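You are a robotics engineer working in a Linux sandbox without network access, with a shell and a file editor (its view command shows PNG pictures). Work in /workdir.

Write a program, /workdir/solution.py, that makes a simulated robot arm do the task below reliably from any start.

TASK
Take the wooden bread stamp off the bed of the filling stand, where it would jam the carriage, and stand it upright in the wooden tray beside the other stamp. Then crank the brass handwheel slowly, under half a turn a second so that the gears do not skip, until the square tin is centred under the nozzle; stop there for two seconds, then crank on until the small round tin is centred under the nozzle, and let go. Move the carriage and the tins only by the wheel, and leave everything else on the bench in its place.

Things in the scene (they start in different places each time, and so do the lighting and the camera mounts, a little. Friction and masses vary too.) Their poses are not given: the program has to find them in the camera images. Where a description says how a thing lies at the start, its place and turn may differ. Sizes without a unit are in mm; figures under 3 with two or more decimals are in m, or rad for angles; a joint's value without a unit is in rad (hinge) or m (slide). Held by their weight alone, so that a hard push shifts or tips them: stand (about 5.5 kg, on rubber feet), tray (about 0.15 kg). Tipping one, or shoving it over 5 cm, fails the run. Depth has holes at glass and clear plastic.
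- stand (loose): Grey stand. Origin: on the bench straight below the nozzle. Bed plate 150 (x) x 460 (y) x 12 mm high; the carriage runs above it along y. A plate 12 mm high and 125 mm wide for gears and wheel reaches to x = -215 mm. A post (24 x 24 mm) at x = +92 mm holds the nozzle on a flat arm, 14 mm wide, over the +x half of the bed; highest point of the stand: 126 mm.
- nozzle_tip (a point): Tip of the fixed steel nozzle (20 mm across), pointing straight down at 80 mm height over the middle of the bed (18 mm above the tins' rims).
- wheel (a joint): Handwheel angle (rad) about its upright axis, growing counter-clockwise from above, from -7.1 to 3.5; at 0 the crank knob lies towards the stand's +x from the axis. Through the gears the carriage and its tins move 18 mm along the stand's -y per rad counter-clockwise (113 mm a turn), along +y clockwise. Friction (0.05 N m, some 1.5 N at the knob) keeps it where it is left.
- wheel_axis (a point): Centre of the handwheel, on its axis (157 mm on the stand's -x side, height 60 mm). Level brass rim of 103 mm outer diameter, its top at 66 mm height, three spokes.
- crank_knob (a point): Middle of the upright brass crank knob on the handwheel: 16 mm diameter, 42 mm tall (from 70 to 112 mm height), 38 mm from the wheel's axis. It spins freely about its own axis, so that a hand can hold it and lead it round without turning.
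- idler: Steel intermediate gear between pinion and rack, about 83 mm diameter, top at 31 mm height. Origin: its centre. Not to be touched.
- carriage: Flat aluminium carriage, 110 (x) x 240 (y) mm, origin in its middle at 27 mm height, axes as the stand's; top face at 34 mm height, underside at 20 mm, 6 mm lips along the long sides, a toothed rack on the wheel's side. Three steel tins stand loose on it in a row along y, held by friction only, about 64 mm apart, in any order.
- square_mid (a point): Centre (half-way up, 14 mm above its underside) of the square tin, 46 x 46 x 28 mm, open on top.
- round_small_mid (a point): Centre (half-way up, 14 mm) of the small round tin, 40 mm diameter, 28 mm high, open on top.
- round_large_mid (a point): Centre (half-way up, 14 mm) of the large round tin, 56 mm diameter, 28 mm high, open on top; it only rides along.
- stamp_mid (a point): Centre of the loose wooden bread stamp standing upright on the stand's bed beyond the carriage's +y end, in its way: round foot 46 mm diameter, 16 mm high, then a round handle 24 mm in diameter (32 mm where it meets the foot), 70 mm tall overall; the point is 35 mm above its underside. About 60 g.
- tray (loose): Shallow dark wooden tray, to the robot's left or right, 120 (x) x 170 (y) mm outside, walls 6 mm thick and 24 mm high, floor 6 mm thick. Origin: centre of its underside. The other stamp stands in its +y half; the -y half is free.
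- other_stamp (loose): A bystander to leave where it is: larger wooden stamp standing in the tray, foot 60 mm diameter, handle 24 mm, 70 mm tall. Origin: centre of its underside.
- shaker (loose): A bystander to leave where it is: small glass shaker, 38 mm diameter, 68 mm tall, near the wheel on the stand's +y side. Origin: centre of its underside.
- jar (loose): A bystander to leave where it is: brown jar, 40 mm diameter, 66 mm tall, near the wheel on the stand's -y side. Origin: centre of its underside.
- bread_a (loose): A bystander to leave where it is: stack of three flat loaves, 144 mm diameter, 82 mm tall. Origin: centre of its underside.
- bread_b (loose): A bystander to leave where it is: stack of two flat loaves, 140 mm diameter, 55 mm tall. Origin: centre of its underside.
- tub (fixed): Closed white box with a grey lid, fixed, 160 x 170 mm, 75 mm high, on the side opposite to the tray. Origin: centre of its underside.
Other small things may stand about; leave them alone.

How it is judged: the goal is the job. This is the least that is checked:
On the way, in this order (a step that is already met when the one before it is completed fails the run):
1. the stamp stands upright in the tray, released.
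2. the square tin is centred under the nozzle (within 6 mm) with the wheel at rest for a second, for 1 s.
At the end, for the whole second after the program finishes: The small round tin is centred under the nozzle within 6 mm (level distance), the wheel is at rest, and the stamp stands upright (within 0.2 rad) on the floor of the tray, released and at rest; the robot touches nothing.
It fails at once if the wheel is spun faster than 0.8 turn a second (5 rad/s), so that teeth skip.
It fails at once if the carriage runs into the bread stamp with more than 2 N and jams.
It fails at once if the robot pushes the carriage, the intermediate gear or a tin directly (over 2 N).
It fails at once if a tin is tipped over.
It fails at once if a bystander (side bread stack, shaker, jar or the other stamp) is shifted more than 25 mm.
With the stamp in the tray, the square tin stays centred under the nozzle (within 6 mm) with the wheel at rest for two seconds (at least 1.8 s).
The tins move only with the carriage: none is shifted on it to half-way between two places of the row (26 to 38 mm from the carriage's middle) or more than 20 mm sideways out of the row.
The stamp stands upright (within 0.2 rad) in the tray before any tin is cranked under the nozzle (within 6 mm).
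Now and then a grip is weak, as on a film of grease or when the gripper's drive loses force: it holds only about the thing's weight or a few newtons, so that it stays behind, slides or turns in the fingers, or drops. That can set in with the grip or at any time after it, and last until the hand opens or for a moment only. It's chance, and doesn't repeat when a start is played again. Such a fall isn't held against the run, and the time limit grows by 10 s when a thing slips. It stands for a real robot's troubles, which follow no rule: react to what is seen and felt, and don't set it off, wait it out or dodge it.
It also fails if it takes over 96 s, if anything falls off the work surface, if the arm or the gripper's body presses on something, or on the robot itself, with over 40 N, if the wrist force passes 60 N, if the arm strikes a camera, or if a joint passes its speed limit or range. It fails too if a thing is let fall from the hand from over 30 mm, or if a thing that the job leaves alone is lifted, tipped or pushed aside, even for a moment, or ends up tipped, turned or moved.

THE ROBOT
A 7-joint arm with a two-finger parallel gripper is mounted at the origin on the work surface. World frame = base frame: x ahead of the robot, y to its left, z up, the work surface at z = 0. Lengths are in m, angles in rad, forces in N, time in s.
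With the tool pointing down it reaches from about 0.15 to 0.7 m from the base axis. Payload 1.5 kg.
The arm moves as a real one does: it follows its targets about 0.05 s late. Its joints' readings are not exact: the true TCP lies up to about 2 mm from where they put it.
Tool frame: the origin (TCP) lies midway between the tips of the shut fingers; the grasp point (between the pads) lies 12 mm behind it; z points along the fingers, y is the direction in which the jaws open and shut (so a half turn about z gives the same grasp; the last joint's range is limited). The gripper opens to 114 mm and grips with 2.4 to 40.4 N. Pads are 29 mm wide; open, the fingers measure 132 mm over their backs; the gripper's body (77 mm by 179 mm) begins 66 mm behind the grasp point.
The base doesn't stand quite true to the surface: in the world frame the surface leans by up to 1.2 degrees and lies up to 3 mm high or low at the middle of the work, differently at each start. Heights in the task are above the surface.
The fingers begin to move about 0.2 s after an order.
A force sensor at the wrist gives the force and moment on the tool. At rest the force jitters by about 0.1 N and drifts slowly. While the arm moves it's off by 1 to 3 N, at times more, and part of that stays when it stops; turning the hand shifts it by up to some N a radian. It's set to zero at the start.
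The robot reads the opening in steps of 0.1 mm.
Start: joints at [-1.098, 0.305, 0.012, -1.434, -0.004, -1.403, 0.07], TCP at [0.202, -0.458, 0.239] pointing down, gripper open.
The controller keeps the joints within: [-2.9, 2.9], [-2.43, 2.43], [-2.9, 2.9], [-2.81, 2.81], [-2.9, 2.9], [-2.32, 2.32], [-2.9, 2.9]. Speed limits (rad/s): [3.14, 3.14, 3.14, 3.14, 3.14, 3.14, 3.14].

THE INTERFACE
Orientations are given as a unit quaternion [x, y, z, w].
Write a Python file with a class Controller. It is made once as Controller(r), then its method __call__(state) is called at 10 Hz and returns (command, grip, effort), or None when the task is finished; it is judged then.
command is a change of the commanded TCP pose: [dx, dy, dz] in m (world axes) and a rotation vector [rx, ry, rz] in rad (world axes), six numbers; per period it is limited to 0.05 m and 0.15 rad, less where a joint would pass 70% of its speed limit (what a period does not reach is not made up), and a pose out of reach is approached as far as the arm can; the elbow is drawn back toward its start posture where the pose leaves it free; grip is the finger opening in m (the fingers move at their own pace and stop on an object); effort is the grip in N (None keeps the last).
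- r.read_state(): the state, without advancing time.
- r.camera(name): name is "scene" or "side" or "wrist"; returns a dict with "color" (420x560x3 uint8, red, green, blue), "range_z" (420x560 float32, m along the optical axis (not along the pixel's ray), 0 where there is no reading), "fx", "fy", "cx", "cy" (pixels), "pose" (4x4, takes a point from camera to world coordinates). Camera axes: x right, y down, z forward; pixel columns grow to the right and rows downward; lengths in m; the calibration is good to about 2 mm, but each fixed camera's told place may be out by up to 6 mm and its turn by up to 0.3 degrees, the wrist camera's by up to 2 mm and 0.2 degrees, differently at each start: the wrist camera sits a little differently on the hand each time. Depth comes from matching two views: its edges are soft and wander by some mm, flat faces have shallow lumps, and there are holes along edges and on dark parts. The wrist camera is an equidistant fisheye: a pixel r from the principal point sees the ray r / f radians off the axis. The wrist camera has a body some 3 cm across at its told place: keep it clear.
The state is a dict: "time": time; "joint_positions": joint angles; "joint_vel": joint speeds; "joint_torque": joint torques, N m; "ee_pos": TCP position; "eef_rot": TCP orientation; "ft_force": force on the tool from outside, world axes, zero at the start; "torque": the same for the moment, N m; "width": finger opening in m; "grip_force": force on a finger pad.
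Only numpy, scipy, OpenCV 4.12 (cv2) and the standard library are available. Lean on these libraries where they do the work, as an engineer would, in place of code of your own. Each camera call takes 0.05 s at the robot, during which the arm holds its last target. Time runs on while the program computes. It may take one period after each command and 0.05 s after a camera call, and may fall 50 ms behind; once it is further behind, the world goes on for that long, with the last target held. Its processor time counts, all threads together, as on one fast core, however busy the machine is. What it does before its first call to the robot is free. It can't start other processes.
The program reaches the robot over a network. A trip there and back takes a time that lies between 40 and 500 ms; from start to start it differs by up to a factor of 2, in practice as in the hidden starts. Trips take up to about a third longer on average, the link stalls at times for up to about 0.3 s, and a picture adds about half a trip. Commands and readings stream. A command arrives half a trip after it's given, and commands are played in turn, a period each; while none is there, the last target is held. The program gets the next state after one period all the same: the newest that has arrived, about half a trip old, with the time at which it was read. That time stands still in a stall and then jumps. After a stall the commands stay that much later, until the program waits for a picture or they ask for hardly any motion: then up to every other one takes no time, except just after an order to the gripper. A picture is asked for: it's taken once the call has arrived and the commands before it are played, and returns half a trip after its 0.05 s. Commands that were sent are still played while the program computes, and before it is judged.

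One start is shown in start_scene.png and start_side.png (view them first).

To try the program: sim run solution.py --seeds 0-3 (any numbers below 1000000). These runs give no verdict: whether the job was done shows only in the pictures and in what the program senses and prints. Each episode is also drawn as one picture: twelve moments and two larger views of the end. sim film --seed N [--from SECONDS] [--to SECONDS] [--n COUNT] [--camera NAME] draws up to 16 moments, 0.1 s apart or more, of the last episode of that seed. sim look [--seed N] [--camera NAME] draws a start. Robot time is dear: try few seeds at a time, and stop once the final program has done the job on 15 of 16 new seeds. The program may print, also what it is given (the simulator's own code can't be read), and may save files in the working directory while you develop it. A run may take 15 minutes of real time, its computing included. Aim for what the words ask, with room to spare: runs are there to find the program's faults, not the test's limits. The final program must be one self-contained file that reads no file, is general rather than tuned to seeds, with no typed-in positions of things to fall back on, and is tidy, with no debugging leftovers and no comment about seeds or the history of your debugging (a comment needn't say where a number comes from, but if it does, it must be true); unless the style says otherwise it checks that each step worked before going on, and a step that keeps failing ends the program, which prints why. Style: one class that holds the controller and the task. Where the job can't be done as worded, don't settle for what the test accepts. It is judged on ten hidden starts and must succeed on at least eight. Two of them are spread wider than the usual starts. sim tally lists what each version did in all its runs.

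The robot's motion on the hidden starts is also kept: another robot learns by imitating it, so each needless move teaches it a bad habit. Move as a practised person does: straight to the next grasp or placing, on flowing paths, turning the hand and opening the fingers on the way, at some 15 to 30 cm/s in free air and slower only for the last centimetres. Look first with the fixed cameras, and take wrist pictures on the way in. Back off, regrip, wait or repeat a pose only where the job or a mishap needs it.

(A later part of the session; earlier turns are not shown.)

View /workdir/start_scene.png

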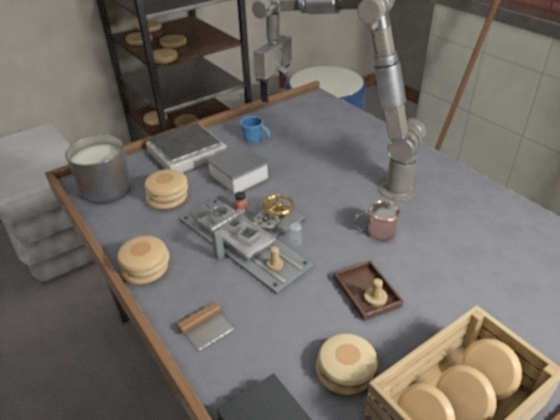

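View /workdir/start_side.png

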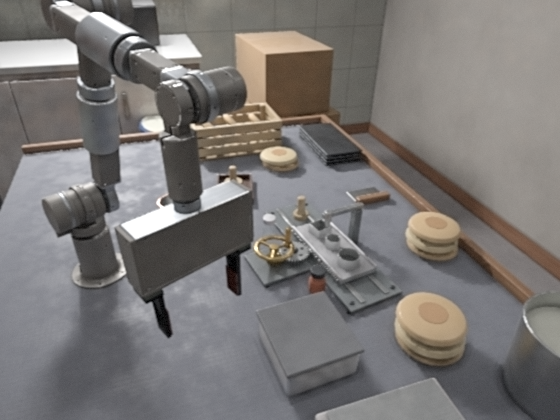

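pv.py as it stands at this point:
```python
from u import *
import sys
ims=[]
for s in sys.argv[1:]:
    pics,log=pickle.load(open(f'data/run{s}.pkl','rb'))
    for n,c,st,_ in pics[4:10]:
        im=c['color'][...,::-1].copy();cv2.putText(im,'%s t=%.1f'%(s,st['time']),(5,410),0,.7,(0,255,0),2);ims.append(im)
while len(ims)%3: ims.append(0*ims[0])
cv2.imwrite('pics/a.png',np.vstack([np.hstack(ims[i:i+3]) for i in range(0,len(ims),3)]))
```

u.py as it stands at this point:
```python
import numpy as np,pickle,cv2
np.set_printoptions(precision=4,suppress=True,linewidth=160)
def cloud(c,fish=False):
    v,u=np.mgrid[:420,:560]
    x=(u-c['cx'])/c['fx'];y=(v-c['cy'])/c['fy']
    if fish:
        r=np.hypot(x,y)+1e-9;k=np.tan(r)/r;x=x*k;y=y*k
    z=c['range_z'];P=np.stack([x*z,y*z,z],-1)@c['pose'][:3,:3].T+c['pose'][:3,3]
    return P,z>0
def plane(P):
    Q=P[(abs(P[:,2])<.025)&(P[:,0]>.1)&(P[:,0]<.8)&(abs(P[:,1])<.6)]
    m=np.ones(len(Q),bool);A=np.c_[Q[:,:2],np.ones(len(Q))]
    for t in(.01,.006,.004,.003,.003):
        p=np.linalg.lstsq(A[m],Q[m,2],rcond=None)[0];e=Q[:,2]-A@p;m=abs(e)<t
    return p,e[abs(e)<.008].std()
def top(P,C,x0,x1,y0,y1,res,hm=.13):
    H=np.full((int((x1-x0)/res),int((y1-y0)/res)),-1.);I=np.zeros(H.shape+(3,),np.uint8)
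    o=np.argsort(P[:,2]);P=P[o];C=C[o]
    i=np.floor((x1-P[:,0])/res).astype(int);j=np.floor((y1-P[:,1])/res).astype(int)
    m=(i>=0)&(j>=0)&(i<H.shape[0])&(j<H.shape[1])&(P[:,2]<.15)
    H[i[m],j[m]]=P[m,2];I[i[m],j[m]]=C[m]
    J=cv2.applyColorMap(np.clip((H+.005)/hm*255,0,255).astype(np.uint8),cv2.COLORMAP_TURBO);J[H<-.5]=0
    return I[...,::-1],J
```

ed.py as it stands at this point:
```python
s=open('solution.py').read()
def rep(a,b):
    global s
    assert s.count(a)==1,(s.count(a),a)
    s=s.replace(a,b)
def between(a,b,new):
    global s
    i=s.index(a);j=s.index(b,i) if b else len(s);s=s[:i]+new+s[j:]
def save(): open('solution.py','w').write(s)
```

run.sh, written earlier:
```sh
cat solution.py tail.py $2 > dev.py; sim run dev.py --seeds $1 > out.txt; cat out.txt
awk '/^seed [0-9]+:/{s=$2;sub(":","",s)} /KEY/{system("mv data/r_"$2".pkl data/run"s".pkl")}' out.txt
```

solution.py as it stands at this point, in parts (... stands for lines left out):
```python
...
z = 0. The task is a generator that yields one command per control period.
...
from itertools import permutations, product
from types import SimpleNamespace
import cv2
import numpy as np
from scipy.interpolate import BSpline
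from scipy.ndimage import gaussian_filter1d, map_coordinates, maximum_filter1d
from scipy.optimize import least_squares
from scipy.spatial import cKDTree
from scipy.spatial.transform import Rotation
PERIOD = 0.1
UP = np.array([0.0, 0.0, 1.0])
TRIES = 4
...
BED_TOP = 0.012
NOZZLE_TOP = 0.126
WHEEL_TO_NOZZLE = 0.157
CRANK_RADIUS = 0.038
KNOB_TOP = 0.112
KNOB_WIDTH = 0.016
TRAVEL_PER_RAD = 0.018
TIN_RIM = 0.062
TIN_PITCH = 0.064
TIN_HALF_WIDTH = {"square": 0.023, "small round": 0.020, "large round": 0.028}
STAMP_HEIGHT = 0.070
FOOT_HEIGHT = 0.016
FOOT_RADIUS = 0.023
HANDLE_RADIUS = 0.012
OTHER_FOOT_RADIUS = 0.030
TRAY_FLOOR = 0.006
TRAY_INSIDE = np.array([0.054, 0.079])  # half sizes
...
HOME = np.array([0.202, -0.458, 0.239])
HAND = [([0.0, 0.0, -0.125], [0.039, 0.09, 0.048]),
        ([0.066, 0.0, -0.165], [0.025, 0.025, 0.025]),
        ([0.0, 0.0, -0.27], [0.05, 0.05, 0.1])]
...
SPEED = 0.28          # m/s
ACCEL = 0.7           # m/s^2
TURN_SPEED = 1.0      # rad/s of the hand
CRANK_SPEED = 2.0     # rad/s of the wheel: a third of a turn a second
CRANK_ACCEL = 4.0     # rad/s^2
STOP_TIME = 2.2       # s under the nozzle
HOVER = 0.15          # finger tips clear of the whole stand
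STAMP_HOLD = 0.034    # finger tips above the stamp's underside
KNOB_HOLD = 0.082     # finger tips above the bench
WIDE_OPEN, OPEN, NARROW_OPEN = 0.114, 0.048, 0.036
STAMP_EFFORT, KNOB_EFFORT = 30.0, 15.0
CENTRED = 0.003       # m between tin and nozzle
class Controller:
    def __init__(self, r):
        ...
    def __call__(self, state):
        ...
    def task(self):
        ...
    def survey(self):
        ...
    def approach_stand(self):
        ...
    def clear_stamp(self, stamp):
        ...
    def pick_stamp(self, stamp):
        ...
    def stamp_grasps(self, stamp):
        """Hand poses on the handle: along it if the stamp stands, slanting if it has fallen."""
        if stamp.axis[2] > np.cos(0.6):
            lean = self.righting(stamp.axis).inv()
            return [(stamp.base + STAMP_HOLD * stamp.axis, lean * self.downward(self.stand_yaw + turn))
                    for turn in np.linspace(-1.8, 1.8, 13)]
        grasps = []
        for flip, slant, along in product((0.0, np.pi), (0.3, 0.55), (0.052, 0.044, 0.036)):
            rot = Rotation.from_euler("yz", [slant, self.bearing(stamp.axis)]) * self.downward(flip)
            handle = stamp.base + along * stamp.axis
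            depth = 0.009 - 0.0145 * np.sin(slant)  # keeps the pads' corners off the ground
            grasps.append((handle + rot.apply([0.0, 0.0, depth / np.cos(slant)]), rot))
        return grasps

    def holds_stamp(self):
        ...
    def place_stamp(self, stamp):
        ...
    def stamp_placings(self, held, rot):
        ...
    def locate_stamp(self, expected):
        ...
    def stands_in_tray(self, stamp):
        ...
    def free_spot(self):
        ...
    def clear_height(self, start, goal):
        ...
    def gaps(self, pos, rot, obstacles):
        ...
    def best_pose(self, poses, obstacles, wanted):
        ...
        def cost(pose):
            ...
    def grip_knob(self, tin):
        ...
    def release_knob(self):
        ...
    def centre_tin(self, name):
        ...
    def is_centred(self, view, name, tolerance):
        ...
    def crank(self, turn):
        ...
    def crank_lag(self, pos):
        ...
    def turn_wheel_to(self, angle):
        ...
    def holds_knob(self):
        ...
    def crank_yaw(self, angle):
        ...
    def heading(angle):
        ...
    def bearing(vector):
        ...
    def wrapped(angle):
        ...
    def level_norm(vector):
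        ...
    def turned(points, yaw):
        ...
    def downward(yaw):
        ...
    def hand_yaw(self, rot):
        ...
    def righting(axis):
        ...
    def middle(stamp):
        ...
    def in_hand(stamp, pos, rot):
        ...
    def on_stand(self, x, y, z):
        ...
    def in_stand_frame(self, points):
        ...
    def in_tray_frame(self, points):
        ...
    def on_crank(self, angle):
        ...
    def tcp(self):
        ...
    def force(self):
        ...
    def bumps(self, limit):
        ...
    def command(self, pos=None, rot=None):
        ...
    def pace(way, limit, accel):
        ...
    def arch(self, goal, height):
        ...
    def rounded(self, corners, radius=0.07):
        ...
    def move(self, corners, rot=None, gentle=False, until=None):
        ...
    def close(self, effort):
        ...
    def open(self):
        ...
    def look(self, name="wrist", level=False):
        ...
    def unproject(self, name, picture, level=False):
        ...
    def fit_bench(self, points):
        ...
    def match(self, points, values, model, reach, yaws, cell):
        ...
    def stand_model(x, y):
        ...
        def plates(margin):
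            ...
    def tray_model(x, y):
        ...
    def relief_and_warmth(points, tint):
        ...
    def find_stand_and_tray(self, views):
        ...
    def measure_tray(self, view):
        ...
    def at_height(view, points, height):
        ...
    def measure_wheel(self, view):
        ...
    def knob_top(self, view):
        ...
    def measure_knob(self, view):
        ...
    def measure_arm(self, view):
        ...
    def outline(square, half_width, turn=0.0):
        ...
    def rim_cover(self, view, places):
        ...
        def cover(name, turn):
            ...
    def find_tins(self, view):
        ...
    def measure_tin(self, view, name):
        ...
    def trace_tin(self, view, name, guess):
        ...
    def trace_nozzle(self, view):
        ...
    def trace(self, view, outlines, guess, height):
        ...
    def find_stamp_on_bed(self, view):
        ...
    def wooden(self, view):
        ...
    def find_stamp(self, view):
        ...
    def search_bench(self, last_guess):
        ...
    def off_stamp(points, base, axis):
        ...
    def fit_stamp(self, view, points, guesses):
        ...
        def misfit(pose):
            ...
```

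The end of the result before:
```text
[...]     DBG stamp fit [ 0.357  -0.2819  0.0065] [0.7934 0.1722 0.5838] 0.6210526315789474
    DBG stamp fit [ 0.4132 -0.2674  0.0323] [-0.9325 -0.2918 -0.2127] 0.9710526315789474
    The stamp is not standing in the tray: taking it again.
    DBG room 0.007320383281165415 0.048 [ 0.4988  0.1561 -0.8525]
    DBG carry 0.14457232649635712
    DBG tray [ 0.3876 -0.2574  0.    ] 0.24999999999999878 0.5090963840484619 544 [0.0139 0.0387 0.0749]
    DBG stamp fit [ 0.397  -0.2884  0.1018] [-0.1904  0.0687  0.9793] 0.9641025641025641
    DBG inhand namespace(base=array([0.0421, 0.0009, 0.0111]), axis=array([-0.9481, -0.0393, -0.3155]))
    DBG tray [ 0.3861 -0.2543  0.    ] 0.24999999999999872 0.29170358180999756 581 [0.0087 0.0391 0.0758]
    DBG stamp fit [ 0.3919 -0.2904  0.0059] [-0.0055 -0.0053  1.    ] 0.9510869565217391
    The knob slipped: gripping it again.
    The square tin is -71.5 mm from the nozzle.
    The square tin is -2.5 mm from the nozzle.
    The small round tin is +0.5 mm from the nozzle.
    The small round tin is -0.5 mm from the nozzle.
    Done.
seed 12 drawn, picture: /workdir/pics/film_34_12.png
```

```bash
cd /workdir; python3 pv.py 10 12; cat > v9.py <<'E'
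from u import *
from solution import *
pics,log=pickle.load(open('data/run10.pkl','rb'));c=Controller(None);c.__dict__.update(pics[-1][3]);v=c.unproject('wrist',pics[-1][1]);v.pos=c.pos;st=c.find_stamp(v)
for c.grip in(.048,.036):
  for p,r in c.stamp_grasps(st)[:6]: print(p,c.gaps(p,r,st.surroundings).mean())
E
python3 v9.py
```

View /workdir/pics/a.png

```text
DBG stamp fit [ 0.5915  0.3177 -0.0001] [-0.8106 -0.0659  0.5819] 0.6572164948453608
DBG stamp fit [0.5336 0.3124 0.0263] [ 0.9721  0.0939 -0.215 ] 0.9639175257731959
[0.5827 0.3171 0.0104] -0.00388313534434441
[0.5749 0.3164 0.0122] -0.0038310874291913218
[0.5671 0.3156 0.0139] -0.0037341363022177472
[0.5833 0.3172 0.0137] -0.007705543422258519
[0.5755 0.3164 0.0155] -0.009298755917087436
[0.5677 0.3157 0.0172] -0.00999771165028767
[0.5827 0.3171 0.0104] -0.00388313534434441
[0.5749 0.3164 0.0122] -0.0038310874291913218
[0.5671 0.3156 0.0139] -0.0037341363022177472
[0.5833 0.3172 0.0137] -0.007705543422258519
[0.5755 0.3164 0.0155] -0.009298755917087436
[0.5677 0.3157 0.0172] -0.00999771165028767
```

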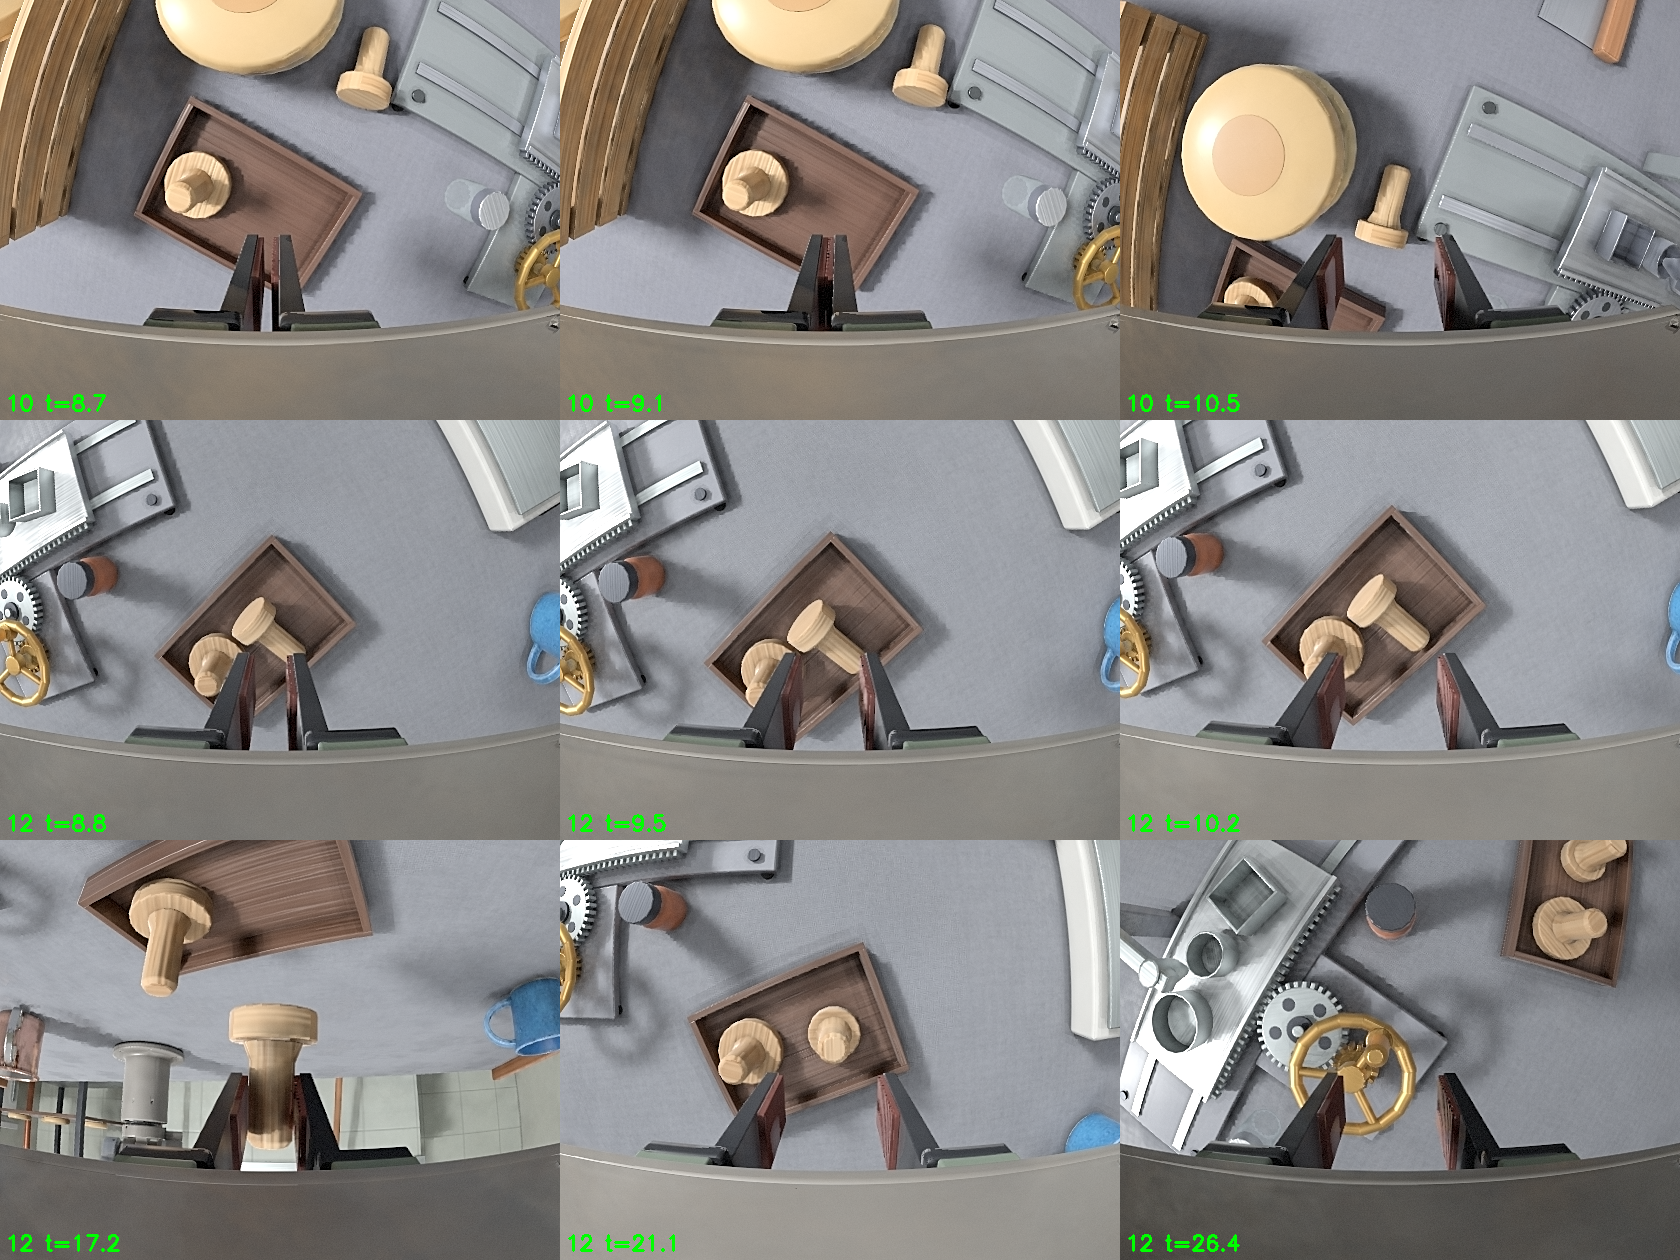

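```bash
cd /workdir; python3 - <<'E'
from ed import *
between("        for flip, slant, along in product","        return grasps",'''        for flip, slant, roll in product((0.0, np.pi), (0.3, 0.55), (0.0, -0.2, 0.2)):
            rot = (Rotation.from_rotvec(roll * stamp.axis)
                   * Rotation.from_euler("yz", [slant, self.bearing(stamp.axis)]) * self.downward(flip))
            depth = 0.009 - 0.0145 * np.sin(slant) - 0.015 * abs(roll)  # pads' corners off the ground
            tips = rot.apply([0.0, 0.0, depth / np.cos(slant)])
            grasps += [(stamp.base + along * stamp.axis + tips, rot) for along in (0.052, 0.044, 0.036)]
''')
save()
E
f(){ (cat fault.py; echo "DROP=$2;KNOB=$3")>f2.py; bash run.sh $1 f2.py | grep -vE "DBG (trace|nozzle|knob|survey|order|check|look|pose|tray)|KEY|^1 run"; }
f 10 11 12; f 15 15 99; f 4 8 30
```

```bash
cd /workdir; sed -n 1,420p solution.py
```

```text
seed 10: ran (37.27 s, 1.5 s of it while the program computed)
  peaks (forces smoothed over 0.04 s; joint_speed as a share of its limit): {'wrist_N': 9.24, 'joint_speed': 0.45}
  printed:
    DBG stamp fit [0.6317 0.2234 0.0125] [ 0.0125 -0.0073  0.9999] 0.9256965944272446
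    DBG room 0.028380532048271307 0.048 [-0. -0. -1.]
    DBG carry 0.14457743065969797
    DBG stamp fit [ 0.5929  0.3156 -0.0003] [-0.8201 -0.0161  0.572 ] 0.5826330532212886
    DBG stamp fit [0.5342 0.3118 0.0259] [ 0.9708  0.0918 -0.2218] 0.9635854341736695
    DBG stamp fit [ 0.5917  0.316  -0.0001] [-0.8058 -0.0264  0.5915] 0.6505102040816326
    DBG stamp fit [0.534  0.3129 0.0265] [ 0.9716  0.0821 -0.2218] 0.9464285714285714
    The stamp is not standing in the tray: taking it again.
     91.3 88.5 25.9 26.3 26. ]
     91.3 88.5 20.1 19.4 18.7]
    DBG room 0.006270885081116657 0.036 [-0.3068  0.1729 -0.936 ]
    DBG carry 0.16031792828413088
    DBG stamp fit [0.4056 0.3442 0.1133] [ 0.3001 -0.3035  0.9043] 0.9276807980049875
    DBG inhand namespace(base=array([-0.0525, -0.0014, -0.0024]), axis=array([ 0.9994, -0.0096, -0.0318]))
    DBG stamp fit [0.4072 0.3388 0.0055] [-0.0126 -0.0047  0.9999] 0.9752747252747253
    The knob slipped: gripping it again.
    The square tin is +1.9 mm from the nozzle.
    The square tin is -0.5 mm from the nozzle.
    The small round tin is +1.0 mm from the nozzle.
    The small round tin is +1.0 mm from the nozzle.
    Done.
seed 10 drawn, picture: /workdir/pics/film_35_10.png
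seed 15: ran (41.03 s, 1.7 s of it while the program computed)
  peaks (forces smoothed over 0.04 s; joint_speed as a share of its limit): {'wrist_N': 14.18, 'joint_speed': 0.5}
  printed:
    DBG stamp fit [0.6305 0.1029 0.0121] [-0.0122  0.006   0.9999] 0.9515669515669516
    DBG room 0.028460108684996425 0.048 [-0. -0. -1.]
    DBG carry 0.17730218267879896
    The stamp slipped out of the fingers.
    DBG stamp fit [ 0.5167 -0.1571 -0.0014] [-0.7956  0.1082  0.596 ] 0.5944584382871536
    DBG stamp fit [ 0.4594 -0.1459  0.0258] [ 0.9441 -0.2372 -0.2288] 0.8765743073047859
    DBG stamp fit [ 0.5085 -0.1582  0.0008] [-0.5113  0.2165  0.8317] 0.5111731843575419
    DBG stamp fit [ 0.4588 -0.1454  0.0262] [ 0.9454 -0.2403 -0.2204] 0.9553072625698324
    The stamp is not standing in the tray: taking it again.
     70.5 70.5 38.6 38.7 40.1]
     70.5 70.5 35.4 36.2 40. ]
    DBG room -0.0012343013835253453 0.036 [-0.5066  0.1288 -0.8525]
    DBG stamp fit [ 0.5156 -0.1586 -0.0009] [-0.7826  0.202   0.5888] 0.6218487394957983
    DBG stamp fit [ 0.4588 -0.143   0.0264] [ 0.9304 -0.2873 -0.2278] 0.9635854341736695
    The stamp is not standing in the tray: taking it again.
     61.3 61.3 34.9 40.  40. ]
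     61.3 61.3 29.6 39.5 40. ]
    DBG room -4.2204410017431145e-05 0.036 [-0.4397  0.3331 -0.8341]
    DBG carry 0.15958074073227785
    DBG stamp fit [ 0.3227 -0.3801  0.1043] [0.1944 0.1325 0.9719] 0.9307692307692308
    DBG inhand namespace(base=array([-0.0542, -0.004 ,  0.015 ]), axis=array([ 0.9605,  0.0242, -0.2771]))
    DBG stamp fit [ 0.3349 -0.3754  0.0053] [-0.0041 -0.0022  1.    ] 0.975609756097561
    The square tin is -1.0 mm from the nozzle.
    The small round tin is +1.0 mm from the nozzle.
    The small round tin is +0.9 mm from the nozzle.
    Done.
seed 15 drawn, picture: /workdir/pics/film_36_15.png
seed 4: ran (15.53 s, 1.23 s of it while the program computed)
  peaks (forces smoothed over 0.04 s; joint_speed as a share of its limit): {'wrist_N': 5.22, 'joint_speed': 0.31}
  printed:
    DBG stamp fit [0.5736 0.2679 0.0119] [0.0011 0.0345 0.9994] 0.927536231884058
    DBG room 0.028465503530832374 0.048 [ 0. -0. -1.]
    DBG carry 0.14508571572498508
    The stamp slipped out of the fingers.
    DBG stamp fit [ 0.5574  0.4072 -0.0001] [-0.7454 -0.3373  0.5749] 0.592797783933518
    DBG stamp fit [0.5037 0.3819 0.0263] [ 0.8742  0.4336 -0.2186] 0.9390581717451524
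    Stopped at 12.0 s: the stamp cannot be found at rest
seed 4 drawn, picture: /workdir/pics/film_37_4.png
```

```text
"""Clear the bread stamp off the filling stand, then crank two tins under the nozzle.

All places are kept in the bench frame: the world frame, levelled so that the work surface is
z = 0. The task is a generator that yields one command per control period.
"""
from itertools import permutations, product
from types import SimpleNamespace

import cv2
import numpy as np
from scipy.interpolate import BSpline
from scipy.ndimage import gaussian_filter1d, map_coordinates, maximum_filter1d
from scipy.optimize import least_squares
from scipy.spatial import cKDTree
from scipy.spatial.transform import Rotation

PERIOD = 0.1
UP = np.array([0.0, 0.0, 1.0])
TRIES = 4

# The things (m).
BED_TOP = 0.012
NOZZLE_TOP = 0.126
WHEEL_TO_NOZZLE = 0.157
CRANK_RADIUS = 0.038
KNOB_TOP = 0.112
KNOB_WIDTH = 0.016
TRAVEL_PER_RAD = 0.018
TIN_RIM = 0.062
TIN_PITCH = 0.064
TIN_HALF_WIDTH = {"square": 0.023, "small round": 0.020, "large round": 0.028}
STAMP_HEIGHT = 0.070
FOOT_HEIGHT = 0.016
FOOT_RADIUS = 0.023
HANDLE_RADIUS = 0.012
OTHER_FOOT_RADIUS = 0.030
TRAY_FLOOR = 0.006
TRAY_INSIDE = np.array([0.054, 0.079])  # half sizes

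# The robot: where its commands count from, and its hand as boxes (centre, half size) in the
# tool frame: the gripper's body, the wrist camera, the wrist.
HOME = np.array([0.202, -0.458, 0.239])
HAND = [([0.0, 0.0, -0.125], [0.039, 0.09, 0.048]),
        ([0.066, 0.0, -0.165], [0.025, 0.025, 0.025]),
        ([0.0, 0.0, -0.27], [0.05, 0.05, 0.1])]

# The motion.
SPEED = 0.28          # m/s
ACCEL = 0.7           # m/s^2
TURN_SPEED = 1.0      # rad/s of the hand
CRANK_SPEED = 2.0     # rad/s of the wheel: a third of a turn a second
CRANK_ACCEL = 4.0     # rad/s^2
STOP_TIME = 2.2       # s under the nozzle
HOVER = 0.15          # finger tips clear of the whole stand
STAMP_HOLD = 0.034    # finger tips above the stamp's underside
KNOB_HOLD = 0.082     # finger tips above the bench
WIDE_OPEN, OPEN, NARROW_OPEN = 0.114, 0.048, 0.036
STAMP_EFFORT, KNOB_EFFORT = 30.0, 15.0
CENTRED = 0.003       # m between tin and nozzle


class Controller:
    def __init__(self, r):
        self.r = r
        self.bench_turn, self.bench_origin = Rotation.identity(), np.zeros(3)
        self.rays = {}
        self.hand_in_eye = None                   # pose of the TCP in the wrist camera's frame
        self.state = None
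        self.pos = self.rot = None                # commanded pose of the TCP
        self.grip, self.effort = WIDE_OPEN, STAMP_EFFORT
        self.free_force = None                    # force reading just before the knob was gripped
        self.clutter = None                       # points on everything that stands on the bench
        self.first_wood = None                    # warm-coloured points as they were at the start
        self.axis = self.stand_yaw = None         # foot of the wheel's axis, turn of the stand
        self.knob_angle = None                    # bearing of the knob from the axis
        self.give = np.zeros(3)                   # shift of the hand's circle that eases the knob
        self.tins = None                          # name: place along the stand's y
        self.tray = self.tray_yaw = self.other_stamp = None
        self.wood = None                          # tint of the stamp
        self.steps = self.task()

    def __call__(self, state):
        self.state = state
        try:
            return next(self.steps, None)
        except RuntimeError as failure:
            print(f"Stopped at {state['time']:.1f} s: {failure}")
            return None

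    # ------------------------------------------------------------------ the task

    def task(self):
        self.survey()
        stamp = yield from self.approach_stand()
        yield from self.clear_stamp(stamp)
        yield from self.grip_knob("square")
        stopped = yield from self.centre_tin("square")
        while self.state["time"] < stopped + STOP_TIME:
            yield self.command()
        for attempt in range(TRIES):
            if attempt:
                yield from self.grip_knob("small round")
            yield from self.centre_tin("small round")
            view = yield from self.release_knob()
            if self.is_centred(view, "small round", 1.5 * CENTRED):
                print("Done.")
                return
        raise RuntimeError("the small round tin does not stay under the nozzle")

    def survey(self):
        """Find the stand and the tray roughly with the fixed cameras."""
        pos, rot = np.array(self.state["ee_pos"]), Rotation.from_quat(self.state["eef_rot"])
        self.pos = HOME.copy() if np.linalg.norm(pos - HOME) < 0.007 else pos
        self.rot = rot
        hand = np.vstack([np.c_[rot.as_matrix(), pos], [0, 0, 0, 1]])
        self.hand_in_eye = np.linalg.solve(self.r.camera("wrist")["pose"], hand)
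        self.find_stand_and_tray([self.look(name, level=True) for name in ("scene", "side")])

    def approach_stand(self):
        """Measure the stand from above on the way to the stamp, and return the stamp."""
        for attempt in range(TRIES):
            post = self.on_stand(-0.085, 0.0, 0.205 + 0.02 * attempt)
            yield from self.move([post], self.downward(self.stand_yaw))
            view = self.look(level=True)
            stamp = (self.measure_wheel(view) and self.measure_knob(view) and self.measure_arm(view)
                     and self.find_tins(view) and self.find_stamp_on_bed(view))
            if stamp:
                self.clutter = np.vstack([self.clutter, stamp.surroundings])
                return stamp
        raise RuntimeError("the wheel, the tins and the stamp could not be made out")

    # ------------------------------------------------------------------ the stamp

    def clear_stamp(self, stamp):
        for _ in range(TRIES):
            expected = self.middle(stamp)
            if (yield from self.pick_stamp(stamp)):
                expected = yield from self.place_stamp(stamp)
            stamp = yield from self.locate_stamp(expected)
            if self.stands_in_tray(stamp):
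                return
            print("The stamp is not standing in the tray: taking it again.")
        raise RuntimeError("the stamp could not be stood in the tray")

    def pick_stamp(self, stamp):
        """Grip the stamp by its handle; False if it is not between the fingers."""
        for opening in (OPEN, NARROW_OPEN):
            self.grip = opening
            hold, rot = self.best_pose(self.stamp_grasps(stamp), stamp.surroundings, self.rot)
            room = self.gaps(hold, rot, stamp.surroundings).mean()
            if room > 0.006:
                break
        print('DBG room', room, self.grip, rot.apply(UP))
        if room < -0.003:
            raise RuntimeError("there is no room for the fingers beside the stamp")
        back = rot.apply([0.0, 0.0, -0.04])
        over = np.r_[hold[:2] + back[:2], min(self.pos[2], HOVER + 0.015)]
        if (yield from self.move([over, hold + back, hold], rot, gentle=True, until=self.bumps(10))):
            yield from self.close(STAMP_EFFORT)
        return self.holds_stamp()

    def stamp_grasps(self, stamp):
        """Hand poses on the handle: along it if the stamp stands, slanting if it has fallen."""
        if stamp.axis[2] > np.cos(0.6):
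            lean = self.righting(stamp.axis).inv()
            return [(stamp.base + STAMP_HOLD * stamp.axis, lean * self.downward(self.stand_yaw + turn))
                    for turn in np.linspace(-1.8, 1.8, 13)]
        grasps = []
        for flip, slant, roll in product((0.0, np.pi), (0.3, 0.55), (0.0, -0.2, 0.2)):
            rot = (Rotation.from_rotvec(roll * stamp.axis)
                   * Rotation.from_euler("yz", [slant, self.bearing(stamp.axis)]) * self.downward(flip))
            depth = 0.009 - 0.0145 * np.sin(slant) - 0.015 * abs(roll)  # pads' corners off the ground
            tips = rot.apply([0.0, 0.0, depth / np.cos(slant)])
            grasps += [(stamp.base + along * stamp.axis + tips, rot) for along in (0.052, 0.044, 0.036)]
        return grasps

    def holds_stamp(self):
        return 0.016 < self.state["width"] < 0.036

    def place_stamp(self, stamp):
        """Carry the stamp to the tray and let go; return where its middle should now be."""
        held = self.in_hand(stamp, self.pos, self.rot)
        halfway = self.downward((self.stand_yaw + self.crank_yaw(self.knob_angle)) / 2)
        around = self.clutter[self.level_norm(self.clutter - self.free_spot()) > 0.05]
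        goal, rot = self.best_pose(self.stamp_placings(held, halfway), around, halfway)
        height = max(self.clear_height(self.pos, goal) + np.linalg.norm(held.base),
                     self.pos[2] + 0.05, goal[2] + 0.09)
        path = self.arch(np.r_[goal[:2], height], height)
        print('DBG carry', height)
        if not (yield from self.move(path, rot, until=lambda: not self.holds_stamp())):
            print("The stamp slipped out of the fingers.")
            return self.tcp()

        view = self.look()
        if not self.holds_stamp():
            return self.tcp()
        self.measure_tray(view)
        base, axis = view.pos + view.rot.apply(held.base), view.rot.apply(held.axis)
        wood = self.wooden(view)
        guesses = [(view.pos + swing.apply(base - view.pos), swing.apply(axis))
                   for swing in Rotation.from_rotvec(np.outer([0, -0.7, 0.7], view.rot.apply([0, 1, 0])))]
        seen = self.fit_stamp(view, wood[np.linalg.norm(wood - view.pos, axis=1) < 0.065], guesses)
        if seen:
            held = self.in_hand(seen, view.pos, view.rot)
            print('DBG inhand', held)
        goal, rot = self.best_pose(self.stamp_placings(held, rot), around, rot)
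        yield from self.move([goal + 0.06 * UP, goal], rot, gentle=True, until=self.bumps(5))
        yield from self.open()
        return self.free_spot()

    def stamp_placings(self, held, rot):
        """Hand poses, turned about the vertical from rot, that stand the stamp on the free spot."""
        upright = self.righting(rot.apply(held.axis)) * rot
        # A hand that would lie nearly flat leaves the stamp leaning: it settles on its wide foot.
        tilt = self.righting(upright.apply(-UP))
        lean = np.clip(tilt.magnitude() - 1.05, 0, 0.4)
        upright = Rotation.from_rotvec(tilt.as_rotvec() * lean / max(tilt.magnitude(), 1.0)) * upright
        spot = self.free_spot() + FOOT_RADIUS * np.sin(lean) * UP
        turns = Rotation.from_rotvec(np.outer(np.linspace(-np.pi, np.pi, 17), UP)) * upright
        return [(spot - turn.apply(held.base), turn) for turn in turns]

    def locate_stamp(self, expected):
        """Look for the stamp from above the expected place, until it is seen there at rest."""
        self.grip = OPEN
        for _ in range(2 * TRIES):
            height = max(HOVER, self.clear_height(self.pos, expected))
            post = np.r_[expected[:2], height]
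            if self.level_norm(post - self.pos) < 0.015:
                post[:2] = self.pos[:2]
            yield from self.move(self.arch(post, height), self.downward(self.hand_yaw(self.rot)))
            view = self.look()
            self.measure_tray(view)
            stamp = self.find_stamp(view)
            if not stamp:
                expected = self.search_bench(expected)
            elif self.stands_in_tray(stamp) or self.level_norm(self.middle(stamp) - expected) < 0.005:
                return stamp
            else:
                expected = self.middle(stamp)
        raise RuntimeError("the stamp cannot be found at rest")

    def stands_in_tray(self, stamp):
        base = self.in_tray_frame(stamp.base)
        return (np.all(np.abs(base[:2]) < TRAY_INSIDE - 0.015) and abs(base[2] - TRAY_FLOOR) < 0.006
                and stamp.axis[2] > np.cos(0.15))

    def free_spot(self):
        """Middle of the tray's floor between the other stamp and the far wall."""
        edge = self.in_tray_frame(self.other_stamp)[1] - OTHER_FOOT_RADIUS
        return self.tray + self.turned([0.0, (edge - TRAY_INSIDE[1]) / 2, TRAY_FLOOR], self.tray_yaw)

    def clear_height(self, start, goal):
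        """Height that clears everything near the straight line between two places."""
        line = cKDTree(np.linspace(start[:2], goal[:2], 30))
        near = np.isfinite(line.query(self.clutter[:, :2], distance_upper_bound=0.06)[0])
        return self.clutter[near, 2].max(initial=0.0) + 0.03

    def gaps(self, pos, rot, obstacles):
        """The ten smallest distances between the open hand at a pose and obstacle points."""
        across = (self.grip or OPEN) / 2 + 0.005
        fingers = [([0.0, side * across, -0.04], [0.015, 0.005, 0.04]) for side in (-1, 1)]
        local = (obstacles - pos) @ rot.as_matrix()
        gaps = [(np.abs(local - centre) - half).max(axis=1) for centre, half in HAND + fingers]
        return np.sort(np.min(gaps, axis=0))[:10]

    def best_pose(self, poses, obstacles, wanted):
        """The hand pose that is clear of the obstacles, easy on the arm and turned most as wanted."""
        distance = self.level_norm(obstacles - poses[0][0])
        obstacles = np.vstack([obstacles[distance < 0.07], obstacles[(distance >= 0.07) & (distance < 0.3)][::8]])

        def cost(pose):
            pos, rot = pose
            gaps = self.gaps(pos, rot, obstacles)
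            crowding = np.sum(np.maximum(0.012 - gaps, 0) + 4 * np.maximum(0.003 - gaps, 0))
            outward = self.bearing(pos)
            twist = abs(self.wrapped(self.hand_yaw(rot) - outward))
            lean = rot.apply(UP) @ self.heading(outward)
            stretch = self.level_norm(pos - 0.32 * rot.apply(UP))
            return (60 * crowding + (rot * wanted.inv()).magnitude() + 10 * max(twist - 1.9, 0)
                    + 5 * max(lean - 0.2, 0) + 100 * max(stretch - 0.74, 0))

        print('DBG pose', np.round([cost(p) for p in poses],1))
        return min(poses, key=cost)

    # ------------------------------------------------------------------ the wheel

    def grip_knob(self, tin):
        """Take hold of the knob, with the hand turned for watching the named tin arrive."""
        for _ in range(TRIES):
            self.grip, self.give = OPEN, np.zeros(3)
            path = self.arch(self.on_crank(self.knob_angle), HOVER)
            rot = self.downward(self.crank_yaw(self.knob_angle + self.tins[tin] / TRAVEL_PER_RAD))
            if (yield from self.move(path, rot, gentle=True, until=self.bumps(10))):
                self.free_force = self.force()
                yield from self.close(KNOB_EFFORT)
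                if self.holds_knob():
                    return
            print("Missed the knob: looking again.")
            yield from self.release_knob()
        raise RuntimeError("the crank knob could not be gripped")

    def release_knob(self):
        """Let go, lift the hand and see where the knob has been left; return that view."""
        if self.state["width"] > KNOB_WIDTH / 2:  # shut fingers would push the knob as they open
            yield from self.open()
        for post in (np.r_[self.pos[:2], HOVER], self.axis + 0.18 * UP, self.on_stand(-0.19, 0, 0.2)):
            yield from self.move([post])
            view = self.look()
            if self.measure_knob(view):
                return view
        raise RuntimeError("the crank knob is not in sight")

    def centre_tin(self, name):
        """Crank until the tin is seen under the nozzle; return the time at which it was."""
        for _ in range(2 * TRIES):
            yield from self.crank(self.tins[name] / TRAVEL_PER_RAD)
            if self.holds_knob():
                view = self.look()
                if self.is_centred(view, name, CENTRED):
                    return self.state["time"]
                knob = self.knob_top(view)
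                if knob is not None and self.level_norm(knob - view.pos) < 0.008:
                    continue
            print("The knob slipped: gripping it again.")
            self.is_centred((yield from self.release_knob()), name, CENTRED)
            yield from self.grip_knob(name)
        raise RuntimeError(f"the {name} tin could not be centred")

    def is_centred(self, view, name, tolerance):
        """Whether the tin is seen under the nozzle; if it is seen elsewhere, that is noted."""
        offset = self.measure_tin(view, name)
        if offset is None:
            print(f"The {name} tin is not in sight.")
            return False
        print(f"The {name} tin is {1000 * offset:+.1f} mm from the nozzle.")
        if abs(offset) > tolerance:
            to_come = TRAVEL_PER_RAD * self.crank_lag(view.pos) if self.holds_knob() else 0.0
            shift = offset - to_come - self.tins[name]
            self.tins = {other: y + shift for other, y in self.tins.items()}
        return abs(offset) <= tolerance

    def crank(self, turn):
        """Lead the knob round and let it come to rest, giving way where it pulls the hand aside."""
        start, yaw = self.knob_angle, self.hand_yaw(self.rot)
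        swing = self.wrapped(self.crank_yaw(start + turn) - yaw)
        way = np.linspace(0, abs(turn) + 1e-6, 100)
        shares = self.pace(way, np.full(len(way), CRANK_SPEED), CRANK_ACCEL) / way[-1]
        for share in shares:
            if not self.holds_knob():
                return
            strain = self.force() - self.free_force
            if self.level_norm(strain) > 25:
                yield from self.open()
                return
            spoke = self.tcp() - self.axis - self.give
            self.give += 0.15 * (self.level_norm(spoke) - CRANK_RADIUS) * self.heading(self.bearing(spoke))
            self.give[2] += 4e-5 * strain[2]
            self.give = np.clip(self.give, -0.005, 0.005)
            self.turn_wheel_to(start + share * turn)
            yield self.command(self.on_crank(self.knob_angle), self.downward(yaw + share * swing))
        for _ in range(8):
            yield self.command()
            if abs(self.crank_lag(self.tcp())) < 0.06:
                return

    def crank_lag(self, pos):
        """Angle by which a hand at pos has yet to turn the wheel to where it was told."""
        return self.wrapped(self.knob_angle - self.bearing(pos - self.axis - self.give))

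    def turn_wheel_to(self, angle):
        """Note a new bearing of the knob, and the travel of the tins that goes with it."""
        if self.tins:
            travel = TRAVEL_PER_RAD * self.wrapped(angle - self.knob_angle)
            self.tins = {name: y - travel for name, y in self.tins.items()}
        self.knob_angle = angle

    def holds_knob(self):
        return abs(self.state["width"] - KNOB_WIDTH) < 0.004

    def crank_yaw(self, angle):
        """Hand turned to the tray's side, so that the nozzle is in a corner of the wrist picture."""
        return self.bearing(self.on_stand(0, 0, 0) - self.on_crank(angle)) + np.copysign(0.75, self.tray[1])

    # ------------------------------------------------------------------ geometry

    @staticmethod
    def heading(angle):
        return np.array([np.cos(angle), np.sin(angle), 0.0])

    @staticmethod
    def bearing(vector):
        return np.arctan2(vector[..., 1], vector[..., 0])

    @staticmethod
    def wrapped(angle):
        return (angle + np.pi) % (2 * np.pi) - np.pi

    @staticmethod
    def level_norm(vector):
        return np.hypot(vector[..., 0], vector[..., 1])

    @staticmethod
    def turned(points, yaw):
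        return np.asarray(points) @ Rotation.from_euler("z", yaw).as_matrix().T

    @staticmethod
    def downward(yaw):
        """Hand pointing down, with the wrist camera on the side that yaw points to."""
        return Rotation.from_euler("xz", [np.pi, yaw])

    def hand_yaw(self, rot):
        return self.bearing(rot.apply([0, 1, 0])) + np.pi / 2

    @staticmethod
    def righting(axis):
        """Least turn that stands an axis upright; none for a lean within the measuring noise."""
        return Rotation.identity() if axis[2] > np.cos(0.08) else Rotation.align_vectors([UP], [axis])[0]

    @staticmethod
    def middle(stamp):
```

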